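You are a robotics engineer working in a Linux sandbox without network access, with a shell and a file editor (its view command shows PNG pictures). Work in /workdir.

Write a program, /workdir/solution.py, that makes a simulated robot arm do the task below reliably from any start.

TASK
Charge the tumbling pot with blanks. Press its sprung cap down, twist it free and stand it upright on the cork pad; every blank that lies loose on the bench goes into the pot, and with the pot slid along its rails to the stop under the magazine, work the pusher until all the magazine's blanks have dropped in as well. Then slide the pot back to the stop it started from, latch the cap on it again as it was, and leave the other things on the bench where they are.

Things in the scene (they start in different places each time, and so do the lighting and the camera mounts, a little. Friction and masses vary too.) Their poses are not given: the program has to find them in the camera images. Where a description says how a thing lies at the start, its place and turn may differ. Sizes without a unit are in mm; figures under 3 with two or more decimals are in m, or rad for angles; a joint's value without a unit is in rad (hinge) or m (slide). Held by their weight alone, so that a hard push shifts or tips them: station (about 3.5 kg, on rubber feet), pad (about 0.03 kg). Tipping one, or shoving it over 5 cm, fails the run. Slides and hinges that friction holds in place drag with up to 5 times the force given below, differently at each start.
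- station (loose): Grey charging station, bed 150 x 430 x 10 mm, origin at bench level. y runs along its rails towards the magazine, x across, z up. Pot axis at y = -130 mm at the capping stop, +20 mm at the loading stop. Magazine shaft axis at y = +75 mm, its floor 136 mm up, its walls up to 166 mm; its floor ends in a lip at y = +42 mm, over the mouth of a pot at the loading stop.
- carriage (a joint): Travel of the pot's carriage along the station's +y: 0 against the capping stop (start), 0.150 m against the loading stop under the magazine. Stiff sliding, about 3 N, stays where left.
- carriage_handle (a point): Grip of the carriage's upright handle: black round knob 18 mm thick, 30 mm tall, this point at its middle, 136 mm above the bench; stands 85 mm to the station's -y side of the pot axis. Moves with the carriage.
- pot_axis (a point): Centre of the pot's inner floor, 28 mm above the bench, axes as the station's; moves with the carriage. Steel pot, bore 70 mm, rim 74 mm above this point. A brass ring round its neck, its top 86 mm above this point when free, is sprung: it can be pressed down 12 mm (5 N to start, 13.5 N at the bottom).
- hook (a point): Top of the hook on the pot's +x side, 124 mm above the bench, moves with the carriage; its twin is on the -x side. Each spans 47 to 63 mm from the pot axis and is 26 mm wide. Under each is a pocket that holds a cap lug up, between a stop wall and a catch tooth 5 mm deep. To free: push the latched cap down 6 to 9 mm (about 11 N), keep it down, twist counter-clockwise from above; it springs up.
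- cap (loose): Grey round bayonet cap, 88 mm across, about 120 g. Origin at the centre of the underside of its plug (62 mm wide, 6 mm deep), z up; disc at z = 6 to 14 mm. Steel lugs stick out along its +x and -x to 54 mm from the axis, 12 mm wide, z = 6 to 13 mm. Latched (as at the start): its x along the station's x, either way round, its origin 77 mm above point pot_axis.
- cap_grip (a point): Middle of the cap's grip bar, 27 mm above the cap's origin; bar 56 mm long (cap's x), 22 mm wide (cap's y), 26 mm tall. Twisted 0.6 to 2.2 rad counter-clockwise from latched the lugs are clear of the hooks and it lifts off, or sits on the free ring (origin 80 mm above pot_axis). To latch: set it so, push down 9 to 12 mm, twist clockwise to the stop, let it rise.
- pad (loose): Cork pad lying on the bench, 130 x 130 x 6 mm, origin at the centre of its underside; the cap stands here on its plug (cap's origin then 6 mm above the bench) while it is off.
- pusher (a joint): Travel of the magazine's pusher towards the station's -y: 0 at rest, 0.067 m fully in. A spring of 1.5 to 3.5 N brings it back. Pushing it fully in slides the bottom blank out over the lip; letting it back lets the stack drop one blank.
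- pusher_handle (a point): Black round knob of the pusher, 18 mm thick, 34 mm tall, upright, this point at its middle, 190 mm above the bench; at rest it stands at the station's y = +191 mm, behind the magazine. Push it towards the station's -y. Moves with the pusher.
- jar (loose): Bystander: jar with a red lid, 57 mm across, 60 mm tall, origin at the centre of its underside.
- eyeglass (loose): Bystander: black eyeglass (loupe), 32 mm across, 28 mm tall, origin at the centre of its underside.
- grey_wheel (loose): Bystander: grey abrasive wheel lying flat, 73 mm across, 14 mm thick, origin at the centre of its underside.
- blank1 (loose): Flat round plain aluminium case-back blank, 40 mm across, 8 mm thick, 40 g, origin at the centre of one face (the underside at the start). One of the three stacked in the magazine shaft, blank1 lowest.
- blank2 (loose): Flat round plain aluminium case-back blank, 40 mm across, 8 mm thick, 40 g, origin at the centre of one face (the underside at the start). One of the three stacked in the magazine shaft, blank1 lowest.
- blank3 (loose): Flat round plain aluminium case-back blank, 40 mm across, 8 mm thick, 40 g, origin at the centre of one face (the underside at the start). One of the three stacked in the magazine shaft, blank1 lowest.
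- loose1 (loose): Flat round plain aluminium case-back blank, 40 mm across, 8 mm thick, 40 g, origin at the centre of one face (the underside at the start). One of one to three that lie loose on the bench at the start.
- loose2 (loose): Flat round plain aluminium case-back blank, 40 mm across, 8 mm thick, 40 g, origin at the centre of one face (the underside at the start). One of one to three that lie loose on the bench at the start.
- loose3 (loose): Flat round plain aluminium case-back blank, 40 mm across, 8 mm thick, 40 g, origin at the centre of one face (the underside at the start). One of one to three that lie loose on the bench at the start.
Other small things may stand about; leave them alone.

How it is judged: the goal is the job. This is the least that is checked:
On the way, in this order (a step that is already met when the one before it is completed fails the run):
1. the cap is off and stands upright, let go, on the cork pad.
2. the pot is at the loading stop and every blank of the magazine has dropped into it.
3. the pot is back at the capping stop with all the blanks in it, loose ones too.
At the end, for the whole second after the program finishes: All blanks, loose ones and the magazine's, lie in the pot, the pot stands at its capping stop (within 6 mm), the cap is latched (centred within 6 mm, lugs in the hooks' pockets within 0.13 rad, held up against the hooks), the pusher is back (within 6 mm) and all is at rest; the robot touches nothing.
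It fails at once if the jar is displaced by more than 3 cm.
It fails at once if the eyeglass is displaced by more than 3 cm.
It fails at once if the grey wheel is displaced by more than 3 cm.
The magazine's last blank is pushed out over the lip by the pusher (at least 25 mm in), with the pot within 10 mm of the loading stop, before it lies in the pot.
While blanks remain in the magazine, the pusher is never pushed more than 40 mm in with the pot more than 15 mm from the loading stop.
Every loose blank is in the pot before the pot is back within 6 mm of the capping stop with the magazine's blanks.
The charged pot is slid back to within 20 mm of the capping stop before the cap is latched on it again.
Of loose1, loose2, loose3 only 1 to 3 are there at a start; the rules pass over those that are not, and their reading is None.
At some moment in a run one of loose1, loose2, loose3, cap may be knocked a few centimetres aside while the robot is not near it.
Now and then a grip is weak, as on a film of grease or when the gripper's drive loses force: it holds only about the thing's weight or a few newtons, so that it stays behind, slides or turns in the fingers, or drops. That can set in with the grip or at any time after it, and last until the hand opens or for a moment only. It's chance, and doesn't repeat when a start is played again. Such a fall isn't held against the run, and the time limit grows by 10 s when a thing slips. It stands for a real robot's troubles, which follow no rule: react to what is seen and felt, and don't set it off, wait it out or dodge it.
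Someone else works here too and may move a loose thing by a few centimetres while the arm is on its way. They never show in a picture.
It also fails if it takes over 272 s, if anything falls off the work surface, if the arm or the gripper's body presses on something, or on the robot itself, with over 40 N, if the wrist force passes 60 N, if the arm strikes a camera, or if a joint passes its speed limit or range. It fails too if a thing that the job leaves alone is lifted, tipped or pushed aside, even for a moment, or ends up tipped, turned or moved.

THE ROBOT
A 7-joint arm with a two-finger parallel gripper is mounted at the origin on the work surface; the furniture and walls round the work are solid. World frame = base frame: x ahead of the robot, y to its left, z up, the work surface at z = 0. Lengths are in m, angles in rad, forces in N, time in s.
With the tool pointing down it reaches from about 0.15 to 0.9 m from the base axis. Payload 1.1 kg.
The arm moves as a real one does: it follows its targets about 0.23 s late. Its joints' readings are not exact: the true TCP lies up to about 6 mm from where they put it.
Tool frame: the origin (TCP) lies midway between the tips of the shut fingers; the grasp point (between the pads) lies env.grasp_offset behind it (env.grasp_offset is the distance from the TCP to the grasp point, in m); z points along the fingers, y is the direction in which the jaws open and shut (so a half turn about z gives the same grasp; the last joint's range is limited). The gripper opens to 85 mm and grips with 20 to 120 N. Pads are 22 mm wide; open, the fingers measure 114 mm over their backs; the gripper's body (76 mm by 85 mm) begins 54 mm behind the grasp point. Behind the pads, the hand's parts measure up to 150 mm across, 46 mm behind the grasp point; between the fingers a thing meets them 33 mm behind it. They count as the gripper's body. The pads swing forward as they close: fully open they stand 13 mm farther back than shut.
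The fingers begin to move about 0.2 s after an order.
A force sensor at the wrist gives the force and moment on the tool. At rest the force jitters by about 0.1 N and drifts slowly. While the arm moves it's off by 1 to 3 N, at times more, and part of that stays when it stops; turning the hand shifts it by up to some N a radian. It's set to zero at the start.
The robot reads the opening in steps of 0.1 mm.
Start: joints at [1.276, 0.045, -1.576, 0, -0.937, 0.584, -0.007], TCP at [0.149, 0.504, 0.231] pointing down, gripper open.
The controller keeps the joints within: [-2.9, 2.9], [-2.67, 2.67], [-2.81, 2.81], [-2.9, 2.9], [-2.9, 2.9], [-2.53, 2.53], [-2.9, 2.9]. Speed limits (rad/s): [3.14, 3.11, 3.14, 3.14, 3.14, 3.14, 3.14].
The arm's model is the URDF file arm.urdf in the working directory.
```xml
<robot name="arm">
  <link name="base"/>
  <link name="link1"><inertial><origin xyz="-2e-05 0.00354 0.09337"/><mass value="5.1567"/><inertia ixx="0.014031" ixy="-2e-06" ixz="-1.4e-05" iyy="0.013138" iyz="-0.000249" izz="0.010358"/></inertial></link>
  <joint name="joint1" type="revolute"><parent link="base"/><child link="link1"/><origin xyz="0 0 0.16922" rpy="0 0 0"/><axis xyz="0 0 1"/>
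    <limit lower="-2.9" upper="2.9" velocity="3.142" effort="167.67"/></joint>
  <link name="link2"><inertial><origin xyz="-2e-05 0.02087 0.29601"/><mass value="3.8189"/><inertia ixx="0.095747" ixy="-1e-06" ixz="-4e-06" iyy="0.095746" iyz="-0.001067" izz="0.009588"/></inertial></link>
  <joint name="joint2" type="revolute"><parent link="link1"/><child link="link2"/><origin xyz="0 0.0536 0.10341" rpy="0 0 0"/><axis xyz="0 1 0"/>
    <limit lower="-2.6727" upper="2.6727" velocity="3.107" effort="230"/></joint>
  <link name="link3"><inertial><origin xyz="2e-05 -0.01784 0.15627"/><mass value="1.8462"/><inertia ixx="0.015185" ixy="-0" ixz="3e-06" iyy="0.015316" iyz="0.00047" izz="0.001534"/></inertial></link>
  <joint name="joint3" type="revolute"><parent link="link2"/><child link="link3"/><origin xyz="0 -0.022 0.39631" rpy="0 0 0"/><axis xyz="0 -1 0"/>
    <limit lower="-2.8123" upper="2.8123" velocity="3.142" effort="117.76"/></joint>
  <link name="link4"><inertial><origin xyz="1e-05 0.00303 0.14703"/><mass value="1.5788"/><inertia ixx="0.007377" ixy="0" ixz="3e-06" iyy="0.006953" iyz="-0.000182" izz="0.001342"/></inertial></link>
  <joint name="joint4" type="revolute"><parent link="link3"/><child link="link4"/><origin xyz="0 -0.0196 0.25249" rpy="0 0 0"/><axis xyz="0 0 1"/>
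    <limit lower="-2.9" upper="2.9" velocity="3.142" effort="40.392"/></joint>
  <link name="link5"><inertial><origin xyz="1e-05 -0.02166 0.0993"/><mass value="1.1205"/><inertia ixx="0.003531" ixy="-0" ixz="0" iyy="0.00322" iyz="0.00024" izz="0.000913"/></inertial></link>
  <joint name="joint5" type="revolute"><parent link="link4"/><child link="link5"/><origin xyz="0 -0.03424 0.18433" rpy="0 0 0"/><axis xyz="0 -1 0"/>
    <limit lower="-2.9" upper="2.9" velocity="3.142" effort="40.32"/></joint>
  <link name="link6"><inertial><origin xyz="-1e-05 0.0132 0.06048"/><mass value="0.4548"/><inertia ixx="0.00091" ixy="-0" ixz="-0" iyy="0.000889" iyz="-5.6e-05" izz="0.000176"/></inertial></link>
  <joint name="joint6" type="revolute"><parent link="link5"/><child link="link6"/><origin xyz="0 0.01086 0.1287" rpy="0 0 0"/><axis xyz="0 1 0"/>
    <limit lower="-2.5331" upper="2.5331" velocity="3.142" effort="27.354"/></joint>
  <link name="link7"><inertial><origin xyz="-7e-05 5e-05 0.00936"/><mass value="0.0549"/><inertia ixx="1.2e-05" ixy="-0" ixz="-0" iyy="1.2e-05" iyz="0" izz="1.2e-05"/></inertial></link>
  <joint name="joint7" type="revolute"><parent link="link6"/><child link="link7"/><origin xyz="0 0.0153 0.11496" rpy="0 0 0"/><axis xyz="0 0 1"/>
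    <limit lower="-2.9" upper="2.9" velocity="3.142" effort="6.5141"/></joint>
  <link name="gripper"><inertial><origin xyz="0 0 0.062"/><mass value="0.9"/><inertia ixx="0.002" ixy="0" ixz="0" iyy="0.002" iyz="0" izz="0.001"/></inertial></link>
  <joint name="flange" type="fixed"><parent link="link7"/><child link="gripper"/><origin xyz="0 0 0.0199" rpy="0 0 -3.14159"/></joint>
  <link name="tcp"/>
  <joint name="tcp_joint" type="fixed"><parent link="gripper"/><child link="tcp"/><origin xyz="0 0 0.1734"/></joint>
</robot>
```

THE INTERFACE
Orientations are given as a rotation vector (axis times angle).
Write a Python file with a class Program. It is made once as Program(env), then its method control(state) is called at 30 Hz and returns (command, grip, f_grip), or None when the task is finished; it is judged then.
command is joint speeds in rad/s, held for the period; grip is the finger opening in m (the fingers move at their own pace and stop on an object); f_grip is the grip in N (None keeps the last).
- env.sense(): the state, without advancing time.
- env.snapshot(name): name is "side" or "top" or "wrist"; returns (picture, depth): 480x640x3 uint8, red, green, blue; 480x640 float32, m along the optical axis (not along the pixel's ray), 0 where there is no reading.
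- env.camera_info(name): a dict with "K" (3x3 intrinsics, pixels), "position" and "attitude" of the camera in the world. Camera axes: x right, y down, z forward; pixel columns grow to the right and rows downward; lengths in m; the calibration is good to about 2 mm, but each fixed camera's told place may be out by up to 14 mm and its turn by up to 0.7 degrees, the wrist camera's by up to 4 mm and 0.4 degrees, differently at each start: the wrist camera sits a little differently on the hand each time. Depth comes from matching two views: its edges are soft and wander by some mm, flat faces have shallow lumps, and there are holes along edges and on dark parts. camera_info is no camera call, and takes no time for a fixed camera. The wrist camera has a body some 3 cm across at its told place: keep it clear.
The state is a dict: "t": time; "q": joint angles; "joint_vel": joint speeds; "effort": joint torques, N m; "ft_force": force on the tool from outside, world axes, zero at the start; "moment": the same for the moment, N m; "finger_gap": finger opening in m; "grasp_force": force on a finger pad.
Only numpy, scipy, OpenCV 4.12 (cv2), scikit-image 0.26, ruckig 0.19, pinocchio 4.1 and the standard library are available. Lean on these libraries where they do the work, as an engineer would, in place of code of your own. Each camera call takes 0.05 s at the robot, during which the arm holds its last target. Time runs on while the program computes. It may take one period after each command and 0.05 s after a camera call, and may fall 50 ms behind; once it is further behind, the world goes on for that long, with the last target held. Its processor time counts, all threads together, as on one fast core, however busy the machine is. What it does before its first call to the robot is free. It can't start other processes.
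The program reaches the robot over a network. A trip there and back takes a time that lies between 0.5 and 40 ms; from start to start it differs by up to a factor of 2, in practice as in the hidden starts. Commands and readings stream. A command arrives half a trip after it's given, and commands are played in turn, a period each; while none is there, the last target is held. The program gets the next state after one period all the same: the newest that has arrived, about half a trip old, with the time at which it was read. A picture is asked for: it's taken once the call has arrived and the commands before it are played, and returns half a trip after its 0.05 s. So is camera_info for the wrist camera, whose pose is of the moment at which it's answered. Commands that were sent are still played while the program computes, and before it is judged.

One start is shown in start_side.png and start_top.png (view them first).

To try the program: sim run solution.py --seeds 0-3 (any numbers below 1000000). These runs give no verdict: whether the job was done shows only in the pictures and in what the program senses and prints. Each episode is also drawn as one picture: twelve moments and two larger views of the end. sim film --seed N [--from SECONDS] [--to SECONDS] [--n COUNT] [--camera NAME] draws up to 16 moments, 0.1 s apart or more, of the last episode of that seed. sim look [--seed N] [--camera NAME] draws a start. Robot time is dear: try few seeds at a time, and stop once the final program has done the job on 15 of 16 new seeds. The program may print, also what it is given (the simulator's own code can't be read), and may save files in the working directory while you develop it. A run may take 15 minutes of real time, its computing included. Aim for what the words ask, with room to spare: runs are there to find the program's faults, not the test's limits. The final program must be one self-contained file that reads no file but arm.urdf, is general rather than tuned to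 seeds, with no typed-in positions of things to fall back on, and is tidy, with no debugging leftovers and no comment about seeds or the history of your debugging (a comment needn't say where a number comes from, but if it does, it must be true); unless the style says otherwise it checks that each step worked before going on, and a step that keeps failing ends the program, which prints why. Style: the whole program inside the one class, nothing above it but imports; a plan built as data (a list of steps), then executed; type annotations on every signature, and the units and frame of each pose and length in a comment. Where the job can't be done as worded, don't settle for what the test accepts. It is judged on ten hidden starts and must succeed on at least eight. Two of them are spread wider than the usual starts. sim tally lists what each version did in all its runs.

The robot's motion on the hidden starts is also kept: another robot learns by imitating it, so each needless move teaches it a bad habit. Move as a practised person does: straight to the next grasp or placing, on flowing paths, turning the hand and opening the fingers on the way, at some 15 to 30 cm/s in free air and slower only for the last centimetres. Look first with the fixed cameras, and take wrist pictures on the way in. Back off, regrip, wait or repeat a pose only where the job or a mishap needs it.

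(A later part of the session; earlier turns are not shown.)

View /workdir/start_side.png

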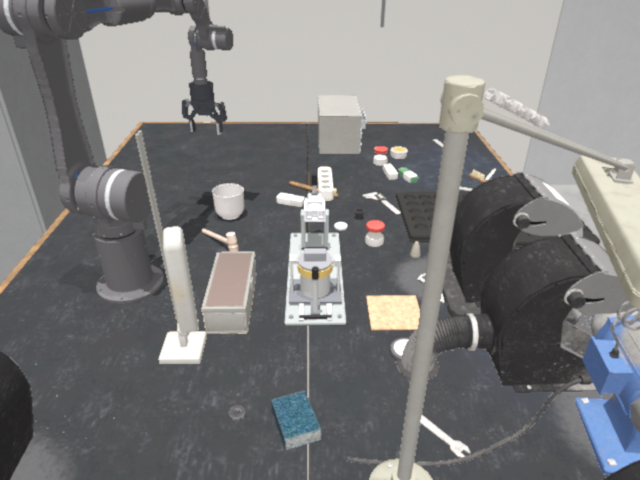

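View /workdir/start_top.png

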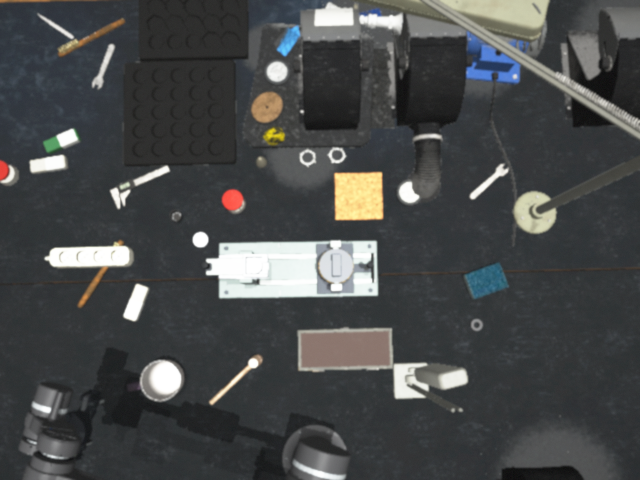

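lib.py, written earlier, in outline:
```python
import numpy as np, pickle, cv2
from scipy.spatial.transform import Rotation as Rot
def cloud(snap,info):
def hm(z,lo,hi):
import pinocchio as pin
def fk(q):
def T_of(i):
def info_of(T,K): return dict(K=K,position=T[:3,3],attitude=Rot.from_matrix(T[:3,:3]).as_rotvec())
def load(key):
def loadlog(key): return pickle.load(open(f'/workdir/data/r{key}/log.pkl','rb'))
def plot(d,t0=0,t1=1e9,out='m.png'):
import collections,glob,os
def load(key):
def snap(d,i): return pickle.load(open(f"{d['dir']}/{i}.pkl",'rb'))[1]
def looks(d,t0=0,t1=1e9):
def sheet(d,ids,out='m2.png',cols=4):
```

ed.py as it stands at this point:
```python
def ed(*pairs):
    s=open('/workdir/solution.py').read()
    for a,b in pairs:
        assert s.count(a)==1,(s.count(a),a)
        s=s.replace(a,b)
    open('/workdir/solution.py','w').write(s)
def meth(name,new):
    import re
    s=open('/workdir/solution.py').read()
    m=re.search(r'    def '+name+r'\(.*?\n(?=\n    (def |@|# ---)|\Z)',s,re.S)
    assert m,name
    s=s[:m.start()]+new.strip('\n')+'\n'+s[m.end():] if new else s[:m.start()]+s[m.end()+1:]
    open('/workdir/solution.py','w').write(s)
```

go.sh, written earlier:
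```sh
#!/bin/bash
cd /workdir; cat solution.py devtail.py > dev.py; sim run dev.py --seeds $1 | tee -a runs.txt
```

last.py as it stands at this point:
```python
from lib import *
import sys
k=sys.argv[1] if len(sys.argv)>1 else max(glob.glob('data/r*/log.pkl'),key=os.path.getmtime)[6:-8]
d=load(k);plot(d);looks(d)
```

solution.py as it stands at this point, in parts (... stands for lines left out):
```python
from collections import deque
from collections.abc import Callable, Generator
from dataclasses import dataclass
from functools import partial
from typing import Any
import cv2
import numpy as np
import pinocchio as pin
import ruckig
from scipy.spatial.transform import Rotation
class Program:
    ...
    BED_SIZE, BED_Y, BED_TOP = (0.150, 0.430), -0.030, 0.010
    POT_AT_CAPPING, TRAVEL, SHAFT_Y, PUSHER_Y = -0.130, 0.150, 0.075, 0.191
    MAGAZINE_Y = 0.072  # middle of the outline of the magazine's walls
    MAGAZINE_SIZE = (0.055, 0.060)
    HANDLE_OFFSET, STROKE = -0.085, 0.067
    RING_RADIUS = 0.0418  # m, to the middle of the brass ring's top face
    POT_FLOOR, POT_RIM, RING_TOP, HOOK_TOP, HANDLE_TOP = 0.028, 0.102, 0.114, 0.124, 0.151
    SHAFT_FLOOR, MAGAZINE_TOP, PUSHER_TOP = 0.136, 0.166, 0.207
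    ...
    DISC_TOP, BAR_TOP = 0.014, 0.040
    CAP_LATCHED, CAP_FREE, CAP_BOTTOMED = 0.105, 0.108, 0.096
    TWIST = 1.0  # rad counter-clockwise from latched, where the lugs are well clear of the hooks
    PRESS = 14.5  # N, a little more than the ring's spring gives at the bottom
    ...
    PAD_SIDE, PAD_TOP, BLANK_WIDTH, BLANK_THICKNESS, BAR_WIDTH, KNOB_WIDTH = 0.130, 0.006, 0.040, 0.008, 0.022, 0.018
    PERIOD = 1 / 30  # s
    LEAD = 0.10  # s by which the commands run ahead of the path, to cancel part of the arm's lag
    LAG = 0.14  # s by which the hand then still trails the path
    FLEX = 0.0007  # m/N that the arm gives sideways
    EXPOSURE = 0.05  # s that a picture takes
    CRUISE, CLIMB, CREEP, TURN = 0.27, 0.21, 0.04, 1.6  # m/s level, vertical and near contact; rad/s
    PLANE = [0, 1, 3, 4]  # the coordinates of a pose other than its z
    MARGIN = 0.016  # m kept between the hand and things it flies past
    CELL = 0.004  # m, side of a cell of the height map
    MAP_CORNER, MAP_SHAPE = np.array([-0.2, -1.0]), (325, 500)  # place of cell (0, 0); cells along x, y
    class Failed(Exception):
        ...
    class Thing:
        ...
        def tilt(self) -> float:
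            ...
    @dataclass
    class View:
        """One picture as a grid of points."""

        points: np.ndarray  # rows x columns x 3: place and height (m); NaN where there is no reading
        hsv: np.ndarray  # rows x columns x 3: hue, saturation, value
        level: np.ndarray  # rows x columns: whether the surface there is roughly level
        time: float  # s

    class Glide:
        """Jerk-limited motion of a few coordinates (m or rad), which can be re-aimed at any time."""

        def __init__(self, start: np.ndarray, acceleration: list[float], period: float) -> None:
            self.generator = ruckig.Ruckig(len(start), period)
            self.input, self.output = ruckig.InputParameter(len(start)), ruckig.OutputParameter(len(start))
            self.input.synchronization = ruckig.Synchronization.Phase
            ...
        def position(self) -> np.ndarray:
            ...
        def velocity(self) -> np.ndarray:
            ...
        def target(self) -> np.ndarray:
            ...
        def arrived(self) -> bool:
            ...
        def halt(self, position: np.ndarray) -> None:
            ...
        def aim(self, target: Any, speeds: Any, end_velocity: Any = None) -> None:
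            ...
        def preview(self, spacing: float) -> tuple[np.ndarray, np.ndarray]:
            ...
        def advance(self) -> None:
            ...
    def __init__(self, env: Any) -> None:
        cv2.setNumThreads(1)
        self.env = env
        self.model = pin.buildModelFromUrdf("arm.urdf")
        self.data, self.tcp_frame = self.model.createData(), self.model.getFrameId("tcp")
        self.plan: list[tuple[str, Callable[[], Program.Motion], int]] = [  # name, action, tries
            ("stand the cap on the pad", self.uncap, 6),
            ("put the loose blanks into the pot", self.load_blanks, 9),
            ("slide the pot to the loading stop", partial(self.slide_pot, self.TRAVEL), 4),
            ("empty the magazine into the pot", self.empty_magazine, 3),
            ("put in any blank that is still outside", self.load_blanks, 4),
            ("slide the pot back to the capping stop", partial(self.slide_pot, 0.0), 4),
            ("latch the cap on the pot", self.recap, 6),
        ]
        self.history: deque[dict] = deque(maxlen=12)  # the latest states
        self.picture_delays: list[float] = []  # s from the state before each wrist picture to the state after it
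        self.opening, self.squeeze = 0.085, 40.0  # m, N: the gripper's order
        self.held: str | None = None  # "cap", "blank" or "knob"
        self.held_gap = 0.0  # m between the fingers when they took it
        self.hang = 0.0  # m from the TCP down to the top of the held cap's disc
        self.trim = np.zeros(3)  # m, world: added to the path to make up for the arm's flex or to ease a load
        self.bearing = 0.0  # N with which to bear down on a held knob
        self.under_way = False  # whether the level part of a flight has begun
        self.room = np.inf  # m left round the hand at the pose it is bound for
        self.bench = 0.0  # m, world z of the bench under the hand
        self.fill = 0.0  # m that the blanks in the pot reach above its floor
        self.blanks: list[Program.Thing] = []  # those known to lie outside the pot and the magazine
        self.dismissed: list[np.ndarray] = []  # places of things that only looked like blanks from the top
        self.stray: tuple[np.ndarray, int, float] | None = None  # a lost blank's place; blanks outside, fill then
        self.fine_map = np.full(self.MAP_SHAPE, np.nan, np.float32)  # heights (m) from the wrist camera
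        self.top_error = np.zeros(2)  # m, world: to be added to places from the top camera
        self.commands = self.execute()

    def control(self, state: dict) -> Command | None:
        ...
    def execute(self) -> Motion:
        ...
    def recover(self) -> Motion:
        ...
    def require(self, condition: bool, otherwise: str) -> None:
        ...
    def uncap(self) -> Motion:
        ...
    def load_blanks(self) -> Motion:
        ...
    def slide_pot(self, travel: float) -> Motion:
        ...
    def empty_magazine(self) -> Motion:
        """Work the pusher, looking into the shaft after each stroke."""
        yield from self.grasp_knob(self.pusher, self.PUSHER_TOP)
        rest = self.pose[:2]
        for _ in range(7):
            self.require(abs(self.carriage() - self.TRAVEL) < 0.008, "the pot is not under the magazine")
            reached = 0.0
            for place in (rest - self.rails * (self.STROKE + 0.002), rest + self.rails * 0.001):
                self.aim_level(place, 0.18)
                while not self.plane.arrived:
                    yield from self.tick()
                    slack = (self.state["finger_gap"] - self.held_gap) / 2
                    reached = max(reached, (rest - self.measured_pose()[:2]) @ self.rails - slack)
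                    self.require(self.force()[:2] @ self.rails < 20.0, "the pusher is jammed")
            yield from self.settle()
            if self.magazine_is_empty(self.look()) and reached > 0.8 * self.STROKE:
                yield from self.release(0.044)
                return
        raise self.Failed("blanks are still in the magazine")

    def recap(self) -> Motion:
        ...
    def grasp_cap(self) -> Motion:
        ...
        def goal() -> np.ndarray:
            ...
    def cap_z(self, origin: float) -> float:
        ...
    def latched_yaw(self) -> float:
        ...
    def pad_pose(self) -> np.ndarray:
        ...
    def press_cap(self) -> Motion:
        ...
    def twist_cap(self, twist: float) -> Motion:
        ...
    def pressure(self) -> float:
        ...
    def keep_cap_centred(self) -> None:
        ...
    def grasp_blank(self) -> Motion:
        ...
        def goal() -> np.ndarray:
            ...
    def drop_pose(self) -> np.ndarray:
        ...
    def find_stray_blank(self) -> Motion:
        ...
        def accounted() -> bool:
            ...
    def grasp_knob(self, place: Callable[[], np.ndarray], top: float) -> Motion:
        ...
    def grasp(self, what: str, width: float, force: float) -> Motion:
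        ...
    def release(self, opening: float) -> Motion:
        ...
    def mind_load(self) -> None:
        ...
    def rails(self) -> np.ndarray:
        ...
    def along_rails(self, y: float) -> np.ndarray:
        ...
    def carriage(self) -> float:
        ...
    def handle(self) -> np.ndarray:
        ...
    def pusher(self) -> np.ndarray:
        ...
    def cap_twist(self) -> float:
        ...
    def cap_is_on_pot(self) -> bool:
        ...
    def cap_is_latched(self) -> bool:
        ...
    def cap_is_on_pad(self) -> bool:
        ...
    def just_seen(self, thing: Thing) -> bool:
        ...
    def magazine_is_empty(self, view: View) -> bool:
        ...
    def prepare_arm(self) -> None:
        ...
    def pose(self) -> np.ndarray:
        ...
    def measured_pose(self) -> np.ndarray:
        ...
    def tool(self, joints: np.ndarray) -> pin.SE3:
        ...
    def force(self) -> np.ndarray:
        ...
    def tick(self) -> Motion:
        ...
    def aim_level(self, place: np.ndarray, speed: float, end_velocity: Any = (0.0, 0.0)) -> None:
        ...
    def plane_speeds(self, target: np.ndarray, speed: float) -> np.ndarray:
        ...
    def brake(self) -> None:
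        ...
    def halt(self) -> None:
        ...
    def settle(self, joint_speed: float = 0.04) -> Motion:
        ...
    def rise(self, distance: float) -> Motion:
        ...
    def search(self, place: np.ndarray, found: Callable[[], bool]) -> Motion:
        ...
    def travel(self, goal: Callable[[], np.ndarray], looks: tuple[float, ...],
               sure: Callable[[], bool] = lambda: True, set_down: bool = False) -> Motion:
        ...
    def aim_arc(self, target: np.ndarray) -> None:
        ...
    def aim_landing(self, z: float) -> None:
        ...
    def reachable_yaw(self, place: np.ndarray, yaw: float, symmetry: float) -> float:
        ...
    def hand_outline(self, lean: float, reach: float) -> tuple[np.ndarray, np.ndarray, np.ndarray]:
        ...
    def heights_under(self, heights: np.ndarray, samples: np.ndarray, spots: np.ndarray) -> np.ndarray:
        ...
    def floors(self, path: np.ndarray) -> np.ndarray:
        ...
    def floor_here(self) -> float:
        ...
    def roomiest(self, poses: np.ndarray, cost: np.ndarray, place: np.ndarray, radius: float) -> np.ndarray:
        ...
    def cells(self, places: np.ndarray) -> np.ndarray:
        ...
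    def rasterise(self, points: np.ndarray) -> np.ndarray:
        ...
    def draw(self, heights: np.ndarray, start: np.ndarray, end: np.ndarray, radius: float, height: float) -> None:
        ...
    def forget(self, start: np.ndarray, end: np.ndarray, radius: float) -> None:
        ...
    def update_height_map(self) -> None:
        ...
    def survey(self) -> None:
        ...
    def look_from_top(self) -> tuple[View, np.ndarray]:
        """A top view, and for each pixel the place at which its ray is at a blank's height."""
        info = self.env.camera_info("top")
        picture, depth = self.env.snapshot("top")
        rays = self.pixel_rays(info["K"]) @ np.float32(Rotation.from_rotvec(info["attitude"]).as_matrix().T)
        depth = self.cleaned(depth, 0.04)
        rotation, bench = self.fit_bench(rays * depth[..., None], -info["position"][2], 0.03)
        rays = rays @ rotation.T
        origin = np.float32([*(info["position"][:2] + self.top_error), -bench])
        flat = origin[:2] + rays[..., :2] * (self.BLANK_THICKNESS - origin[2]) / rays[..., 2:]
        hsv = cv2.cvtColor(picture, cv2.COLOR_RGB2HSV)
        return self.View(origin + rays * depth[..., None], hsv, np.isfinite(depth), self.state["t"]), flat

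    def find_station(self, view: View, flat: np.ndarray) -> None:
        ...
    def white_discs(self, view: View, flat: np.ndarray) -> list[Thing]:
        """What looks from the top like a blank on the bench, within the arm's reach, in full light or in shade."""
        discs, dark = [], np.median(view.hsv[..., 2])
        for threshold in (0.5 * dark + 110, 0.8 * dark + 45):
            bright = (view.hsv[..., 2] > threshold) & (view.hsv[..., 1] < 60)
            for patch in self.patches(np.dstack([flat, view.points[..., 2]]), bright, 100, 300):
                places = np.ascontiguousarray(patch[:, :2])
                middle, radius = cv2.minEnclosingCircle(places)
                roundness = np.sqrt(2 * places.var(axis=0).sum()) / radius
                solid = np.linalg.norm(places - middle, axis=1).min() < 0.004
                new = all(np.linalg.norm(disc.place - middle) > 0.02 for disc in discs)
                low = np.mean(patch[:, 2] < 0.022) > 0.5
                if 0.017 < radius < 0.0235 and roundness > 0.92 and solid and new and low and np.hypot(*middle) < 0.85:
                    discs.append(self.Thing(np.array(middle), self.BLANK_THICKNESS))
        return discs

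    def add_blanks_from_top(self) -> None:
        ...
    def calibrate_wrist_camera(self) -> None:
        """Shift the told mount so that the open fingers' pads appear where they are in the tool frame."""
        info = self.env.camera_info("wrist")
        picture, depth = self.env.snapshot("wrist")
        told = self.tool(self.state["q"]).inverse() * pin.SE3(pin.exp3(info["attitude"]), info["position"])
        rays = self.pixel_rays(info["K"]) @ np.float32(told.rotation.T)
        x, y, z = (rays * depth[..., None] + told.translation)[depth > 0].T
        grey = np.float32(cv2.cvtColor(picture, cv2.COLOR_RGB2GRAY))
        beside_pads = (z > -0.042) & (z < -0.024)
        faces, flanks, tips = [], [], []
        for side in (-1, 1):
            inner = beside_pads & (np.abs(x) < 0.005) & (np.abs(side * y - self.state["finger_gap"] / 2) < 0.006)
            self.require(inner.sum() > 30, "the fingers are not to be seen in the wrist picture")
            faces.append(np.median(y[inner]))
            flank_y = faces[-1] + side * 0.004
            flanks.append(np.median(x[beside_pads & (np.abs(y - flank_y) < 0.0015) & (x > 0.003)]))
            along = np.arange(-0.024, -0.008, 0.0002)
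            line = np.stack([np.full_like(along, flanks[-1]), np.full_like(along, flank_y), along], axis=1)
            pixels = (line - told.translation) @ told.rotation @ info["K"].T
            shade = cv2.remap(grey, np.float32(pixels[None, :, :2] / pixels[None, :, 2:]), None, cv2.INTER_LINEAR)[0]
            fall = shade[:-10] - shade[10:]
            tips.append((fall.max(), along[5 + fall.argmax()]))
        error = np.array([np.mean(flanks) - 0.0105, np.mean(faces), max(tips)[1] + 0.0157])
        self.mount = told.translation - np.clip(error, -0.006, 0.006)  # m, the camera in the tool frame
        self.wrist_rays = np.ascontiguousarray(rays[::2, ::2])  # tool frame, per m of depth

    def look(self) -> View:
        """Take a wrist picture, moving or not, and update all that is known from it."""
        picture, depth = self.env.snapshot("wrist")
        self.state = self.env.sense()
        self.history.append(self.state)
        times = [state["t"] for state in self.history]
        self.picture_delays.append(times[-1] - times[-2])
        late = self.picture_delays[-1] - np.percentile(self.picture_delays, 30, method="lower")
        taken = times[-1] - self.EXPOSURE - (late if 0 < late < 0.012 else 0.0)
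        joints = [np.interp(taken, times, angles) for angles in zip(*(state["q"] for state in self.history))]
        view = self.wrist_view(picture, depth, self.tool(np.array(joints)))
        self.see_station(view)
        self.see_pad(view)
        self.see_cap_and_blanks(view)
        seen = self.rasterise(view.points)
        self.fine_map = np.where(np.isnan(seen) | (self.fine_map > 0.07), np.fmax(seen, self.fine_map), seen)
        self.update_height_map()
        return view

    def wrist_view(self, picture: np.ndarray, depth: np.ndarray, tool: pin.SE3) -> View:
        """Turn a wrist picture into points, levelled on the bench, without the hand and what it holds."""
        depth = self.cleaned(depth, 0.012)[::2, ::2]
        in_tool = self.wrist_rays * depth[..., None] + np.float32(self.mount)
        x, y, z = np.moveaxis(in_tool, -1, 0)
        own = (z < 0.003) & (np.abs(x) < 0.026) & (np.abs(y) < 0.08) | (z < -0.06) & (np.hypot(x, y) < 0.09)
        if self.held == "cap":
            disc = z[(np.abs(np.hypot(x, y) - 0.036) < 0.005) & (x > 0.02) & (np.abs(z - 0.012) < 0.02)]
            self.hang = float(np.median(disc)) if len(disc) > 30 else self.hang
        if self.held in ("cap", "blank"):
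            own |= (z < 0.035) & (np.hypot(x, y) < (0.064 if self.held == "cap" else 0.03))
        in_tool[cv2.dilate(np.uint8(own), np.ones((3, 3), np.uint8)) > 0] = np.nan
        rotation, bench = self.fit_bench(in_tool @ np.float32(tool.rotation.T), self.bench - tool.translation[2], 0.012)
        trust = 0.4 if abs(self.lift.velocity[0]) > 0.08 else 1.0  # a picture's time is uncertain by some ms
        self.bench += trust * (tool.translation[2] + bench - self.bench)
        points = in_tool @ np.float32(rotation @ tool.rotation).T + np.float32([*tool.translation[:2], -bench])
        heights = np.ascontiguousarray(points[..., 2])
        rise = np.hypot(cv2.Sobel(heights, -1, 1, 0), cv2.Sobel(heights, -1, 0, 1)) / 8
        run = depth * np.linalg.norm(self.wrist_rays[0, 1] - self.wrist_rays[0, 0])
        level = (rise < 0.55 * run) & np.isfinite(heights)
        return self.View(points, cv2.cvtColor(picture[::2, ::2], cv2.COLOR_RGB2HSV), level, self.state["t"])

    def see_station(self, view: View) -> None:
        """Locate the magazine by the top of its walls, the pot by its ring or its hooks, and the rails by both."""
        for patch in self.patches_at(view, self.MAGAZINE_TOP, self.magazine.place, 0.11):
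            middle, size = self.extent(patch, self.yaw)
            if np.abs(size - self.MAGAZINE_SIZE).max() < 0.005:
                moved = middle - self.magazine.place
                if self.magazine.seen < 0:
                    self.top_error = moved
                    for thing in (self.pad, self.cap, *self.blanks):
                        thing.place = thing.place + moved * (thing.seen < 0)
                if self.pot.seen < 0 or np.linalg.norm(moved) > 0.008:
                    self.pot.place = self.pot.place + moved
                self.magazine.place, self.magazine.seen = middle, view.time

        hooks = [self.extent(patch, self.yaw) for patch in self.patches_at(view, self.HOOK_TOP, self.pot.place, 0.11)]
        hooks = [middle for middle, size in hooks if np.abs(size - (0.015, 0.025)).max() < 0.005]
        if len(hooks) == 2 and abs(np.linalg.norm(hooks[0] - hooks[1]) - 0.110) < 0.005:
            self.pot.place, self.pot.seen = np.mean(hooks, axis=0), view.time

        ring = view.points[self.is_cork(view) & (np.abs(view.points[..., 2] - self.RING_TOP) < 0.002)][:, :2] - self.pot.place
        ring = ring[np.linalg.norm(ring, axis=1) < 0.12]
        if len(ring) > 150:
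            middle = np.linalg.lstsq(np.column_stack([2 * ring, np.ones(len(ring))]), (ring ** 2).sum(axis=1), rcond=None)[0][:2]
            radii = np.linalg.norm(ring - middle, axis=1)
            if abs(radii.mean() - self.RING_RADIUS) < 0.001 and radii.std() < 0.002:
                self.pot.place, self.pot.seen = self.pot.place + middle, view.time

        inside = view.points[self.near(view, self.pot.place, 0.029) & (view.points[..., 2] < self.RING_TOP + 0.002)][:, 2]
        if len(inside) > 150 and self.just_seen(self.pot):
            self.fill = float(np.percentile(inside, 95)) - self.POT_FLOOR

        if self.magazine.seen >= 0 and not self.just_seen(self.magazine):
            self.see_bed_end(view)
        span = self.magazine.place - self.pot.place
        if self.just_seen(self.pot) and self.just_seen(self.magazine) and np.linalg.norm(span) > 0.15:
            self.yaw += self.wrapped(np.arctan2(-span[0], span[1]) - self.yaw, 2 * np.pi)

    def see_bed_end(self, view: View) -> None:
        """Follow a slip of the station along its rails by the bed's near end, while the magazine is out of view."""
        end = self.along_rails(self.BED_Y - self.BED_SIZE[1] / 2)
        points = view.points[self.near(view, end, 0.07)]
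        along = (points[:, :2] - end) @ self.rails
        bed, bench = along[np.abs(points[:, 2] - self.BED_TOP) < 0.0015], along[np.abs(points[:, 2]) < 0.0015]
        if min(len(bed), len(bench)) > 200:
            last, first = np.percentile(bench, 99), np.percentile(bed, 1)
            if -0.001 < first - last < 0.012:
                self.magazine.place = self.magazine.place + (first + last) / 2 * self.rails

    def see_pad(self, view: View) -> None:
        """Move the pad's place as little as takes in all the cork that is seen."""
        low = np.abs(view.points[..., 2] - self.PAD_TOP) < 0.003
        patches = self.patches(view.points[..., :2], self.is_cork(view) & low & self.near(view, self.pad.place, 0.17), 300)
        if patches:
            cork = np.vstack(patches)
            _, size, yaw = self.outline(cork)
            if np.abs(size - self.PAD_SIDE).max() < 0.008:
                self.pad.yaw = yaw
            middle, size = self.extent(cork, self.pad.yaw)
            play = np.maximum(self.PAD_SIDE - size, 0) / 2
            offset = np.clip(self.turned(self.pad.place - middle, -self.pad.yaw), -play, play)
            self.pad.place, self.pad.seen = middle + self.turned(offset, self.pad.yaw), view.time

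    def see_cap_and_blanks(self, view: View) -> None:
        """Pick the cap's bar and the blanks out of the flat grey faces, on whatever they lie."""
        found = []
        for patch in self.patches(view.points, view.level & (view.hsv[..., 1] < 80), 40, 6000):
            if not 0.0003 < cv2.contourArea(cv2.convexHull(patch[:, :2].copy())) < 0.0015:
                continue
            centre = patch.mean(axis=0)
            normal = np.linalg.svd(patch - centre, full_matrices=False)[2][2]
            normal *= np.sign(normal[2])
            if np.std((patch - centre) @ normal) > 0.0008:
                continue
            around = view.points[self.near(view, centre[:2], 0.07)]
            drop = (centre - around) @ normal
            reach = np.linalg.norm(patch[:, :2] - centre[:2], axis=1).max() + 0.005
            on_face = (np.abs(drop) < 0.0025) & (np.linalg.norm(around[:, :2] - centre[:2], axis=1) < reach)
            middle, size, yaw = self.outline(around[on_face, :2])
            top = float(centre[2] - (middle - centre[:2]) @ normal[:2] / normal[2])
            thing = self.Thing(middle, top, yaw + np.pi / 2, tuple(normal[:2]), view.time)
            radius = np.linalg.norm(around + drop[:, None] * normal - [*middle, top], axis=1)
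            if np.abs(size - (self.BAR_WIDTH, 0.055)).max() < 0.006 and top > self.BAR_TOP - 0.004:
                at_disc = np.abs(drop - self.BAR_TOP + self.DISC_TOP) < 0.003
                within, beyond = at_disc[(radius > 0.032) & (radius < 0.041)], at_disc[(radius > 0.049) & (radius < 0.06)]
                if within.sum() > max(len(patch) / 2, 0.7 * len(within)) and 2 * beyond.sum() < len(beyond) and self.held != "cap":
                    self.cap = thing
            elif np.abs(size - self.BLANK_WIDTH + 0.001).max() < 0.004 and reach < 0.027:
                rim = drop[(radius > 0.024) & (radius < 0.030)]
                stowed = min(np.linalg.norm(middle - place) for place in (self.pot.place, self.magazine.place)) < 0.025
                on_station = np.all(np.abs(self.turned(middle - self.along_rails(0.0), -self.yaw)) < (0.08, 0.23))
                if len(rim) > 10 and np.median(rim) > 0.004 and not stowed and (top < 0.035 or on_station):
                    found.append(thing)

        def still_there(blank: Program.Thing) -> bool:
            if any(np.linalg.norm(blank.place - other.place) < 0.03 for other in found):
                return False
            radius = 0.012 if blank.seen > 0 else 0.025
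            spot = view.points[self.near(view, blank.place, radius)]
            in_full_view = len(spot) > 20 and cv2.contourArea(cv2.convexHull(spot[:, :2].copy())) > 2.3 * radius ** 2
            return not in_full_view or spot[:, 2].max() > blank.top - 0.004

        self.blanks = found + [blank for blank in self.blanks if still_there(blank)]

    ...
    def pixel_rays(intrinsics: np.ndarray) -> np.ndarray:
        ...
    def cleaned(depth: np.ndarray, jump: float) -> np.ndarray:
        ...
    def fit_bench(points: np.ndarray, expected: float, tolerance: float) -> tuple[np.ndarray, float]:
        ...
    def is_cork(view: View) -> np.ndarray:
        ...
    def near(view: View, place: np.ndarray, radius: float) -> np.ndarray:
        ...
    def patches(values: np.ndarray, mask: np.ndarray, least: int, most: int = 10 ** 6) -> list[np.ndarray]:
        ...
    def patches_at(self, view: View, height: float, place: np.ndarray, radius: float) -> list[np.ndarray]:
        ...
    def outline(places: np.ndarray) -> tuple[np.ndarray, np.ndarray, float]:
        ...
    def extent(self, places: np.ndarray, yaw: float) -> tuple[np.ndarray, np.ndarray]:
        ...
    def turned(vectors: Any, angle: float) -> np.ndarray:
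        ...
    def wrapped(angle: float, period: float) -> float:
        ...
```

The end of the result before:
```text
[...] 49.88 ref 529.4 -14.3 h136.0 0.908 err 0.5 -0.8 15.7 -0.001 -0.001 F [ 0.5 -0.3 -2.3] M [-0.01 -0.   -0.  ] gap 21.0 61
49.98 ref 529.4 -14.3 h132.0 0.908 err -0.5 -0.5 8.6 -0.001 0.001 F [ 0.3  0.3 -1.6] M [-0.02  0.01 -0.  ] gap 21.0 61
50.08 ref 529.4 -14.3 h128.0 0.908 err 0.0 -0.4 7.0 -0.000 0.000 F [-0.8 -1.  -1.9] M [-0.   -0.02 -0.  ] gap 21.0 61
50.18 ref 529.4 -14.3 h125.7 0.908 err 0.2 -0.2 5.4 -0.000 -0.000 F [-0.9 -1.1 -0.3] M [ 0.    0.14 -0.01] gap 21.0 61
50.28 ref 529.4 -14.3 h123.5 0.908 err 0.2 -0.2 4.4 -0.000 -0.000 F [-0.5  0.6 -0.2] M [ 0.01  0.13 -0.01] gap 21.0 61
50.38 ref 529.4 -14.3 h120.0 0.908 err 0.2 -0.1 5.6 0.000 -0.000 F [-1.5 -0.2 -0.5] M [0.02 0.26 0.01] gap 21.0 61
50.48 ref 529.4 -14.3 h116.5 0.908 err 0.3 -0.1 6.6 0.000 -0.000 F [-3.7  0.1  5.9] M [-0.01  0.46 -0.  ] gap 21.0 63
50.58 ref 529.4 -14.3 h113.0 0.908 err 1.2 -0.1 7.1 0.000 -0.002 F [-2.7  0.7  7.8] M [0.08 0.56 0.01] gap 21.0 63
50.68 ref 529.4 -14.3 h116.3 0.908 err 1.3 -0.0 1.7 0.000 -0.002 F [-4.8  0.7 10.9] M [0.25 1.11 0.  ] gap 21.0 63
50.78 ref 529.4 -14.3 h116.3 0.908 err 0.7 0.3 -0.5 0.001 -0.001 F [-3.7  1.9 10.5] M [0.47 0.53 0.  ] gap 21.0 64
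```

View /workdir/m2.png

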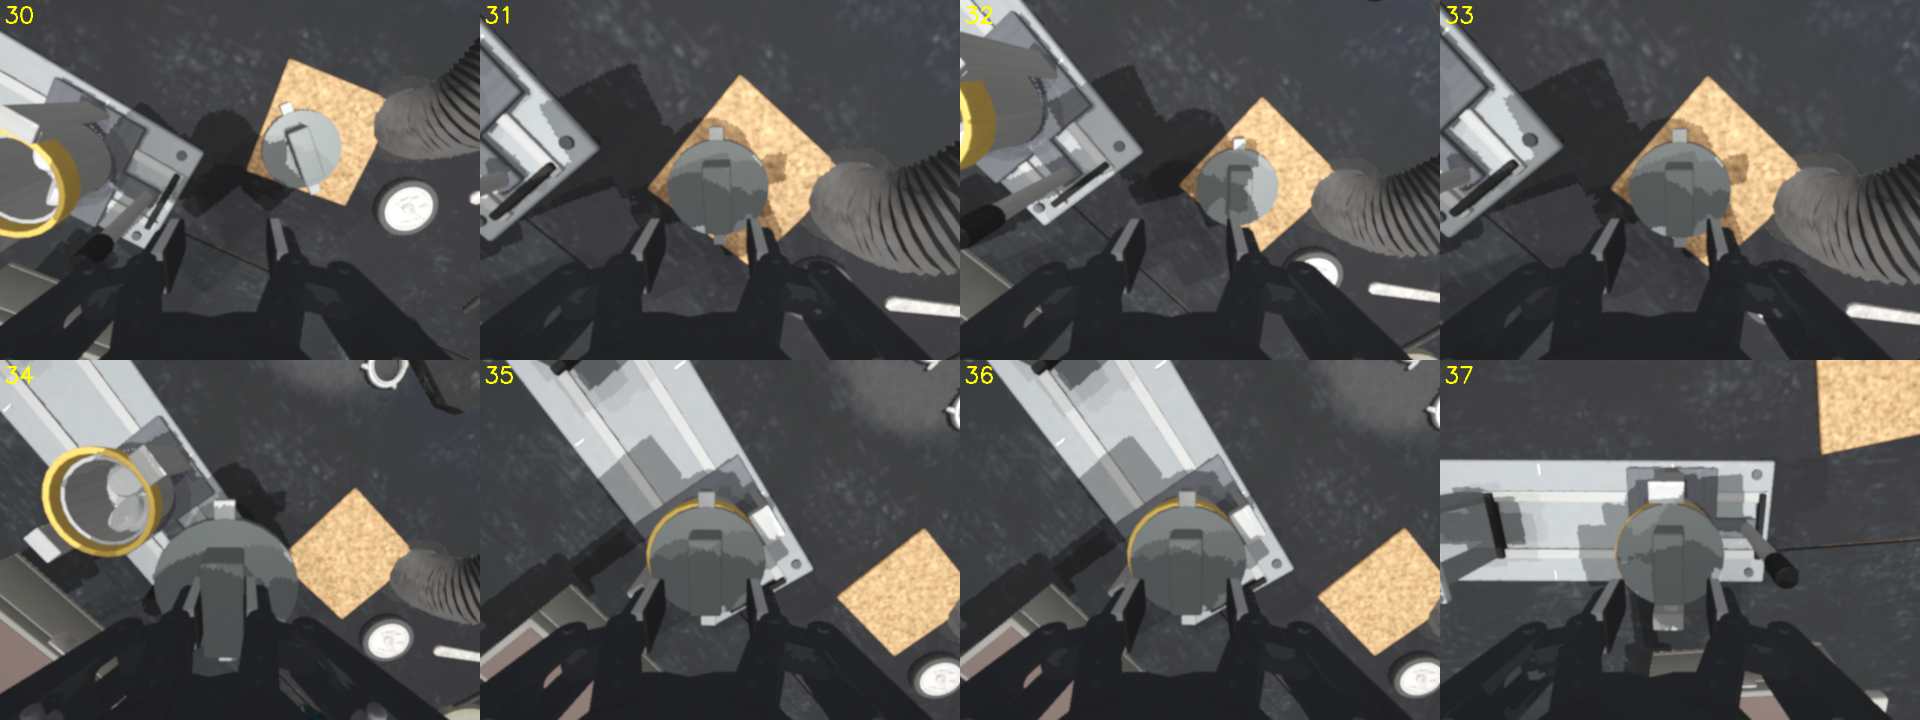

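```bash
cd /workdir; cat > rep.py <<'E'
from lib import *
import solution
def prog(d):
    p=solution.Program(None);K=d['infos'][0][1]['K'];p.state=d['log'][0][0];p.history.append(p.state);p.prepare_arm()
    X=np.linalg.inv(fk(d['log'][0][0]['q']))@T_of(d['infos'][0][1])
    p.mount=d['mount'][0];p.wrist_rays=(p.pixel_rays(K)@np.float32(X[:3,:3].T))[::2,::2].copy();p.K=K;return p
def view(p,d,l):
    p.held=l['held'];p.bench=l['bench'];p.yaw=l['yaw'];p.state=dict(p.state,t=l['t']);return p.wrist_view(*snap(d,l['i']),pin.SE3(l['tool']))
def keys(): return [k[6:-8] for k in sorted(glob.glob('data/r*/log.pkl'),key=os.path.getmtime)]
class TopEnv:
    def __init__(s,d,i=1): s.d=d;s.i=i
    def camera_info(s,n): return s.d['infos'][1][1]
    def snapshot(s,n): return snap(s.d,s.i)
def piles(ks,out='m.png'):
  rows=[]
  for k in ks:
    d=load(k);p=prog(d);te=[t for t,n in d['events'] if 'back to' in n]
    if not te: continue
    row=[]
    for l in [l for l in d['looks'] if l['t']>te[0] and l['things']['pot']['seen']==l['t']][:3]:
        v=view(p,d,l);c=l['things']['pot']['place'];m=p.near(v,c,.045)&(abs(v.points[...,2]-.114)<.003)
        r,cc=np.int32(np.argwhere(m).mean(0)*2);im=np.pad(snap(d,l['i'])[0][...,::-1],((80,80),(80,80),(0,0)))[r:r+160,cc:cc+160]
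        z=np.where(p.near(v,c,.032),v.points[...,2]-.028,np.nan);h=np.pad(cv2.resize(hm(z,0,.09),(640,480),interpolation=0),((80,80),(80,80),(0,0)))[r:r+160,cc:cc+160]
        t=np.hstack([im,h]).copy();cv2.putText(t,'%s %.0f'%(k[:6],np.nanpercentile(z,99)*1e3),(162,14),0,.5,(255,255,255));row.append(t)
    rows.append(np.hstack(row+[np.zeros((160,320,3),np.uint8)]*(3-len(row))))
  if len(rows)%2: rows.append(rows[0]*0)
  cv2.imwrite(out,np.vstack([np.hstack(rows[i:i+2]) for i in range(0,len(rows),2)]))
E
python - <<'E'
from rep import *
piles(keys())
for k in keys():
    d=load(k);p=prog(d);p.env=TopEnv(d);v,flat=p.look_from_top()
    for b in p.white_discs(v,flat):
        m=np.linalg.norm(flat-b.place,axis=2)<.014
        print(k,b.place,np.percentile(v.hsv[m][:,2],[10,50]),np.median(v.hsv[m][:,1]),np.nanpercentile(v.points[m][:,2],[50,90]),np.median(v.hsv[...,2]))
E
```

View /workdir/m.png

```text
0.3638_-0.0033 [ 0.6103 -0.3644] [255. 255.] 0.0 [0.0063 0.0084] 66.0
0.3638_-0.0033 [0.601 0.279] [255. 255.] 1.0 [0.0094 0.0112] 66.0
0.3638_-0.0033 [0.5202 0.4083] [255. 255.] 1.0 [0.0057 0.0076] 66.0
0.3571_-0.0147 [ 0.6122 -0.3732] [255. 255.] 0.0 [0.0106 0.0131] 64.0
0.3571_-0.0147 [0.5586 0.2468] [255. 255.] 0.0 [0.0062 0.009 ] 64.0
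0.3571_-0.0147 [0.4208 0.3647] [255. 255.] 0.0 [0.0055 0.0079] 64.0
0.3669_-0.0175 [0.5671 0.427 ] [255. 255.] 0.0 [0.006  0.0083] 71.0
0.3431_-0.0047 [0.465  0.3601] [255. 255.] 0.0 [-0.0005  0.0022] 65.0
0.3413_-0.0202 [0.4891 0.3318] [255. 255.] 0.0 [0.0022 0.006 ] 68.0
0.3413_-0.0202 [0.8053 0.1323] [122. 146.] 50.5 [0.0124 0.0255] 68.0
0.3631_0.0014 [0.5299 0.3919] [255. 255.] 0.0 [0.0045 0.0065] 60.0
0.3631_0.0014 [0.4438 0.3552] [255. 255.] 0.0 [0.0058 0.0079] 60.0
numpy/lib/_nanfunctions_impl.py:1406: RuntimeWarning: All-NaN slice encountered
  return _nanquantile_unchecked(
```

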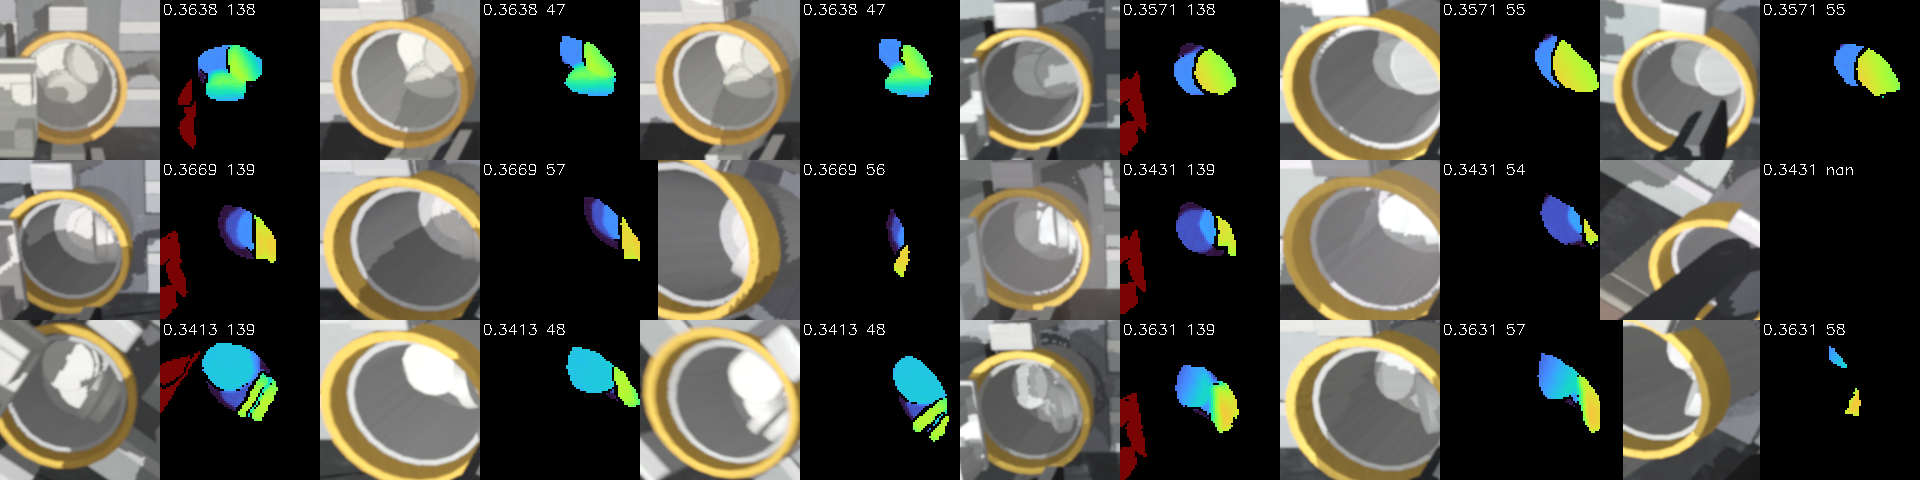

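```bash
cd /workdir; python - <<'E'
from rep import *
A=[];B=[]
for k in keys():
    d=load(k);p=prog(d);ts=np.array([l[0]['t'] for l in d['log']]);Ps=np.array([fk(l[0]['q'])[:3,3] for l in d['log']])
    V=np.gradient(Ps,ts,axis=0);out=[];raw=[]
    ts0=[t for t,n in d['events'] if 'loading stop' in n][0];rows=[]
    for l in d['looks']:
        i=np.searchsorted(ts,l['t'])-1;p.lift.halt([0]);view(p,d,l);raw.append((p.bench,V[i],l['t']-ts[i],l['tool'][:3,3]))
        cam=(l['tool']@[*p.mount,1])[:3]
        if l['t']<ts0 and l['things']['pot']['seen']==l['t']:
            c=l['things']['pot']['place'];rows.append((c,(cam[:2]-c)/(cam[2]-.11),V[i][:2]))
    st=[r for r in raw if abs(r[1][2])<.03];c=np.linalg.lstsq([[*r[3][:2],1] for r in st],[r[0] for r in st])[0]
    print(k,sorted((round(float(r[2]),3),round(float((r[0]-c@[*r[3][:2],1])/r[1][2]*1e3))) for r in raw if abs(r[1][2])>.12))
    M=np.array([[i==0,i==1,r[1][i],r[2][i]] for r in rows for i in (0,1)],float);y=np.array([r[0][i] for r in rows for i in (0,1)])
    s=np.linalg.lstsq(M,y)[0];print('   fit',s,(M@s-y).std().round(4),len(rows))
E
```

```text
0.3638_-0.0033 [(0.058, -1), (0.058, -1), (0.058, -1), (0.058, -1), (0.058, -1), (0.058, -1), (0.058, 0), (0.058, 0), (0.058, 0), (0.058, 0), (0.058, 0), (0.058, 0), (0.058, 0), (0.058, 0), (0.058, 1), (0.058, 1), (0.058, 1), (0.058, 2), (0.058, 4), (0.067, 9), (0.067, 10), (0.067, 10), (0.067, 10), (0.067, 13), (0.067, 13), (0.117, -1), (0.117, 8), (0.117, 8), (0.117, 8)]
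   fit [ 0.5221 -0.1137  0.0029  0.0015] 0.0006 6
0.3571_-0.0147 [(0.05, -1), (0.05, -1), (0.05, 0), (0.05, 0), (0.05, 0), (0.05, 0), (0.05, 0), (0.05, 1), (0.05, 4), (0.05, 4), (0.058, -9), (0.058, -8), (0.058, -8), (0.058, 0), (0.058, 0), (0.058, 2), (0.058, 3)]
   fit [ 0.4814 -0.1342  0.0026 -0.0065] 0.0008 7
0.3669_-0.0175 [(0.058, -2), (0.058, 0), (0.058, 0), (0.058, 1), (0.058, 2), (0.067, -1), (0.067, 0), (0.067, 1), (0.067, 1), (0.067, 1), (0.067, 2), (0.067, 3)]
   fit [ 0.5695 -0.0165  0.0036  0.0005] 0.0005 4
0.3431_-0.0047 [(0.05, -1), (0.05, -1), (0.05, 0), (0.05, 0), (0.05, 1), (0.05, 2), (0.05, 2), (0.058, -9), (0.058, -7), (0.058, -2), (0.058, 0), (0.058, 1), (0.058, 3)]
   fit [ 0.4505 -0.0285  0.0035 -0.0002] 0.0006 4
0.3413_-0.0202 [(0.058, -2), (0.058, -1), (0.058, -1), (0.058, -1), (0.058, 0), (0.058, 0), (0.058, 1), (0.058, 1), (0.058, 2), (0.058, 2), (0.067, 0), (0.067, 0), (0.067, 1)]
   fit [0.5801 0.0002 0.0026 0.0017] 0.0009 4
0.3631_0.0014 [(0.05, -2), (0.05, -1), (0.05, 0), (0.05, 0), (0.05, 0), (0.05, 0), (0.05, 0), (0.05, 2), (0.05, 3), (0.05, 3), (0.058, -9), (0.058, -8), (0.058, -8), (0.058, -8), (0.058, -8), (0.058, -6), (0.058, -6)]
   fit [ 0.5272 -0.0094  0.0026 -0.01  ] 0.0003 5
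```

```bash
cd /workdir; cat > e4.py <<'E'
from ed import *
ed(("""        self.picture_delays.append(times[-1] - times[-2])
        late = self.picture_delays[-1] - np.percentile(self.picture_delays, 30, method="lower")
        taken = times[-1] - self.EXPOSURE - (late if 0 < late < 0.012 else 0.0)
""","""        in_transit = np.clip(times[-1] - times[-2] - self.EXPOSURE, 0.0, 0.02)  # part of it came after the picture
        taken = times[-1] - self.EXPOSURE - 0.4 * in_transit
"""),
("        self.picture_delays: list[float] = []  # s from the state before each wrist picture to the state after it\n",""),
("np.mean(flanks) - 0.0105","np.mean(flanks) - 0.010"),
("max(tips)[1] + 0.0157","max(tips)[1] + 0.0157"),
("(0.5 * dark + 110, 0.8 * dark + 45)","(0.5 * dark + 110, 0.8 * dark + 70)"),
("(view.hsv[..., 1] < 60)","(view.hsv[..., 1] < 35)"),
("""        time: float  # s
""","""        time: float  # s
        camera: np.ndarray  # m, the camera's place and height
"""),
("np.isfinite(depth), self.state[\"t\"]), flat","np.isfinite(depth), self.state[\"t\"], origin), flat"),
("""        return self.View(points, cv2.cvtColor(picture[::2, ::2], cv2.COLOR_RGB2HSV), level, self.state["t"])
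""","""        camera = rotation @ tool.rotation @ self.mount + [*tool.translation[:2], -bench]
        return self.View(points, cv2.cvtColor(picture[::2, ::2], cv2.COLOR_RGB2HSV), level, self.state["t"], camera)
"""),
("""                    self.cap = thing
""","""                    self.cap = thing
                    self.cap.place = self.unbiased(view, middle, top)
"""),
("""            for place in (rest - self.rails * (self.STROKE + 0.002), rest + self.rails * 0.001):
                self.aim_level(place, 0.18)
                while not self.plane.arrived:
""","""            for depth, speed, end_speed in strokes:
                self.aim_level(rest - depth * self.rails, speed, -end_speed * self.rails)
                while (depth - (rest - self.pose[:2]) @ self.rails > 0.002) if end_speed else not self.plane.arrived:
"""),
("""        rest = self.pose[:2]
""","""        rest = self.pose[:2]
        strokes = [(0.034, 0.15, 0.05), (self.STROKE + 0.002, 0.05, 0.0), (-0.001, 0.18, 0.0)]  # m in; m/s, at its end
"""),
('''looking into the shaft after each stroke."""''','''looking into the shaft after each stroke.

        Each blank is eased over the lip: one that is flung across the pot stands on edge against the wall.
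        """'''),
)
meth('see_station','''
    def see_station(self, view: View) -> None:
        """Locate the magazine, the pot and the rails between them, and measure how full the pot is."""
        magazine = self.magazine_in(view)
        if magazine is not None:
            moved = magazine - self.magazine.place
            if self.magazine.seen < 0:
                self.top_error = moved
                for thing in (self.pad, self.cap, *self.blanks):
                    thing.place = thing.place + moved * (thing.seen < 0)
            if self.pot.seen < 0 or np.linalg.norm(moved) > 0.008:
                self.pot.place = self.pot.place + moved
            self.magazine.place, self.magazine.seen = magazine, view.time
        elif self.magazine.seen >= 0:
            self.see_bed_end(view)

        pot = self.pot_in(view)
        if pot is None:
            return
        moved = pot - self.pot.place
        from_afar = np.linalg.norm(self.pose[:2] - pot) > 0.09 or np.linalg.norm(self.plane.velocity[:2]) > 0.1
        trust = 0.25 if from_afar and self.pot.seen >= 0 and np.linalg.norm(moved) < 0.005 else 1.0
        self.pot.place, self.pot.seen = self.pot.place + trust * moved, view.time
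        if magazine is not None and np.linalg.norm(magazine - pot) > 0.15:
            self.yaw += self.wrapped(np.arctan2(*(magazine - pot)[::-1]) - np.pi / 2 - self.yaw, 2 * np.pi)
        inside = view.points[self.near(view, pot, 0.030) & (view.points[..., 2] < self.RING_TOP + 0.002)][:, 2]
        if len(inside) > 150:
            self.fill = float(np.percentile(inside, 98)) - self.POT_FLOOR

    def magazine_in(self, view: View) -> np.ndarray | None:
        """The magazine's place, by the top of its walls."""
        for patch in self.patches_at(view, self.MAGAZINE_TOP, self.magazine.place, 0.11):
            middle, size = self.extent(patch, self.yaw)
            if np.abs(size - self.MAGAZINE_SIZE).max() < 0.005:
                return self.unbiased(view, middle, self.MAGAZINE_TOP)
        return None

    def pot_in(self, view: View) -> np.ndarray | None:
        """The pot's place, by its brass ring or, when the cap hides that, by its hooks."""
        brass = self.is_cork(view) & (np.abs(view.points[..., 2] - self.RING_TOP) < 0.002)
        ring = view.points[brass & self.near(view, self.pot.place, 0.22)][:, :2] - self.pot.place
        if len(ring) > 150:
            terms = np.column_stack([2 * ring, np.ones(len(ring))])
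            middle = np.linalg.lstsq(terms, (ring ** 2).sum(axis=1), rcond=None)[0][:2]
            radii = np.linalg.norm(ring - middle, axis=1)
            if abs(radii.mean() - self.RING_RADIUS) < 0.001 and radii.std() < 0.002:
                return self.unbiased(view, self.pot.place + middle, self.RING_TOP)
        hooks = [self.extent(patch, self.yaw) for patch in self.patches_at(view, self.HOOK_TOP, self.pot.place, 0.11)]
        hooks = [middle for middle, size in hooks if np.abs(size - (0.015, 0.025)).max() < 0.005]
        if len(hooks) == 2 and abs(np.linalg.norm(hooks[0] - hooks[1]) - 0.110) < 0.005:
            return self.unbiased(view, np.mean(hooks, axis=0), self.HOOK_TOP)
        return None

    @staticmethod
    def unbiased(view: View, place: np.ndarray, height: float) -> np.ndarray:
        """The place of a raised face: seen aslant it loses its far edge, and so seems nearer than it is."""
        return place + 0.0028 * (place - view.camera[:2]) / (view.camera[2] - height)
''')
E
python e4.py; ./go.sh 0,3,4,5,8,23
```

```text
seed 0: ran (59.21 s, 0.05 s of it while the program computed)
  peaks (forces smoothed over 0.04 s; joint_speed as a share of its limit): {'wrist_N': 23.01, 'joint_speed': 0.42}; upsets: ['loose1 knocked at 50.2 s']
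  printed:
    key 0.3739_0.0044
    mount [ 0.0795  0.0085 -0.1403] blanks 3
    Done: the pot is charged and capped.
seed 3: ran (60.65 s)
  peaks (forces smoothed over 0.04 s; joint_speed as a share of its limit): {'wrist_N': 32.41, 'joint_speed': 0.46}; upsets: ['pad was moved 25 mm at 3.4 s', 'cap knocked at 33.3 s']
  printed:
    key 0.3714_-0.0146
    mount [ 0.0768  0.0096 -0.1393] blanks 3
    At 19.0 s, trying to put the loose blanks into the pot: the blank has slipped from the fingers.
    Done: the pot is charged and capped.
seed 4: ran (56.79 s)
  peaks (forces smoothed over 0.04 s; joint_speed as a share of its limit): {'wrist_N': 24.75, 'joint_speed': 0.47}
  printed:
    key 0.3676_-0.0063
    mount [ 0.0762  0.0097 -0.1435] blanks 3
    Done: the pot is charged and capped.
seed 5: ran (51.47 s)
  peaks (forces smoothed over 0.04 s; joint_speed as a share of its limit): {'wrist_N': 29.04, 'joint_speed': 0.45}
  printed:
    key 0.3446_-0.0075
    mount [ 0.0741  0.0088 -0.1417] blanks 2
    Done: the pot is charged and capped.
seed 8: ran (47.4 s, 0.08 s of it while the program computed)
  peaks (forces smoothed over 0.04 s; joint_speed as a share of its limit): {'wrist_N': 32.63, 'joint_speed': 0.65}; upsets: ['pad was moved 16 mm at 8.0 s', 'cap knocked at 15.6 s']
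  printed:
    key 0.3433_-0.0049
    mount [ 0.078   0.0112 -0.1401] blanks 1
    Done: the pot is charged and capped.
seed 23: ran (50.03 s)
  peaks (forces smoothed over 0.04 s; joint_speed as a share of its limit): {'wrist_N': 35.03, 'joint_speed': 0.42}; upsets: ['pad was moved 27 mm at 3.4 s', 'cap knocked at 32.9 s']
  printed:
    key 0.3503_-0.0120
    mount [ 0.0776  0.0095 -0.1377] blanks 2
    Done: the pot is charged and capped.
seed 0 drawn, picture: /workdir/pics/film_18_0.png
seed 3 drawn, picture: /workdir/pics/film_18_3.png
seed 4 drawn, picture: /workdir/pics/film_18_4.png
seed 5 drawn, picture: /workdir/pics/film_18_5.png
seed 8 drawn, picture: /workdir/pics/film_18_8.png
seed 23 drawn, picture: /workdir/pics/film_18_23.png
6 run
```

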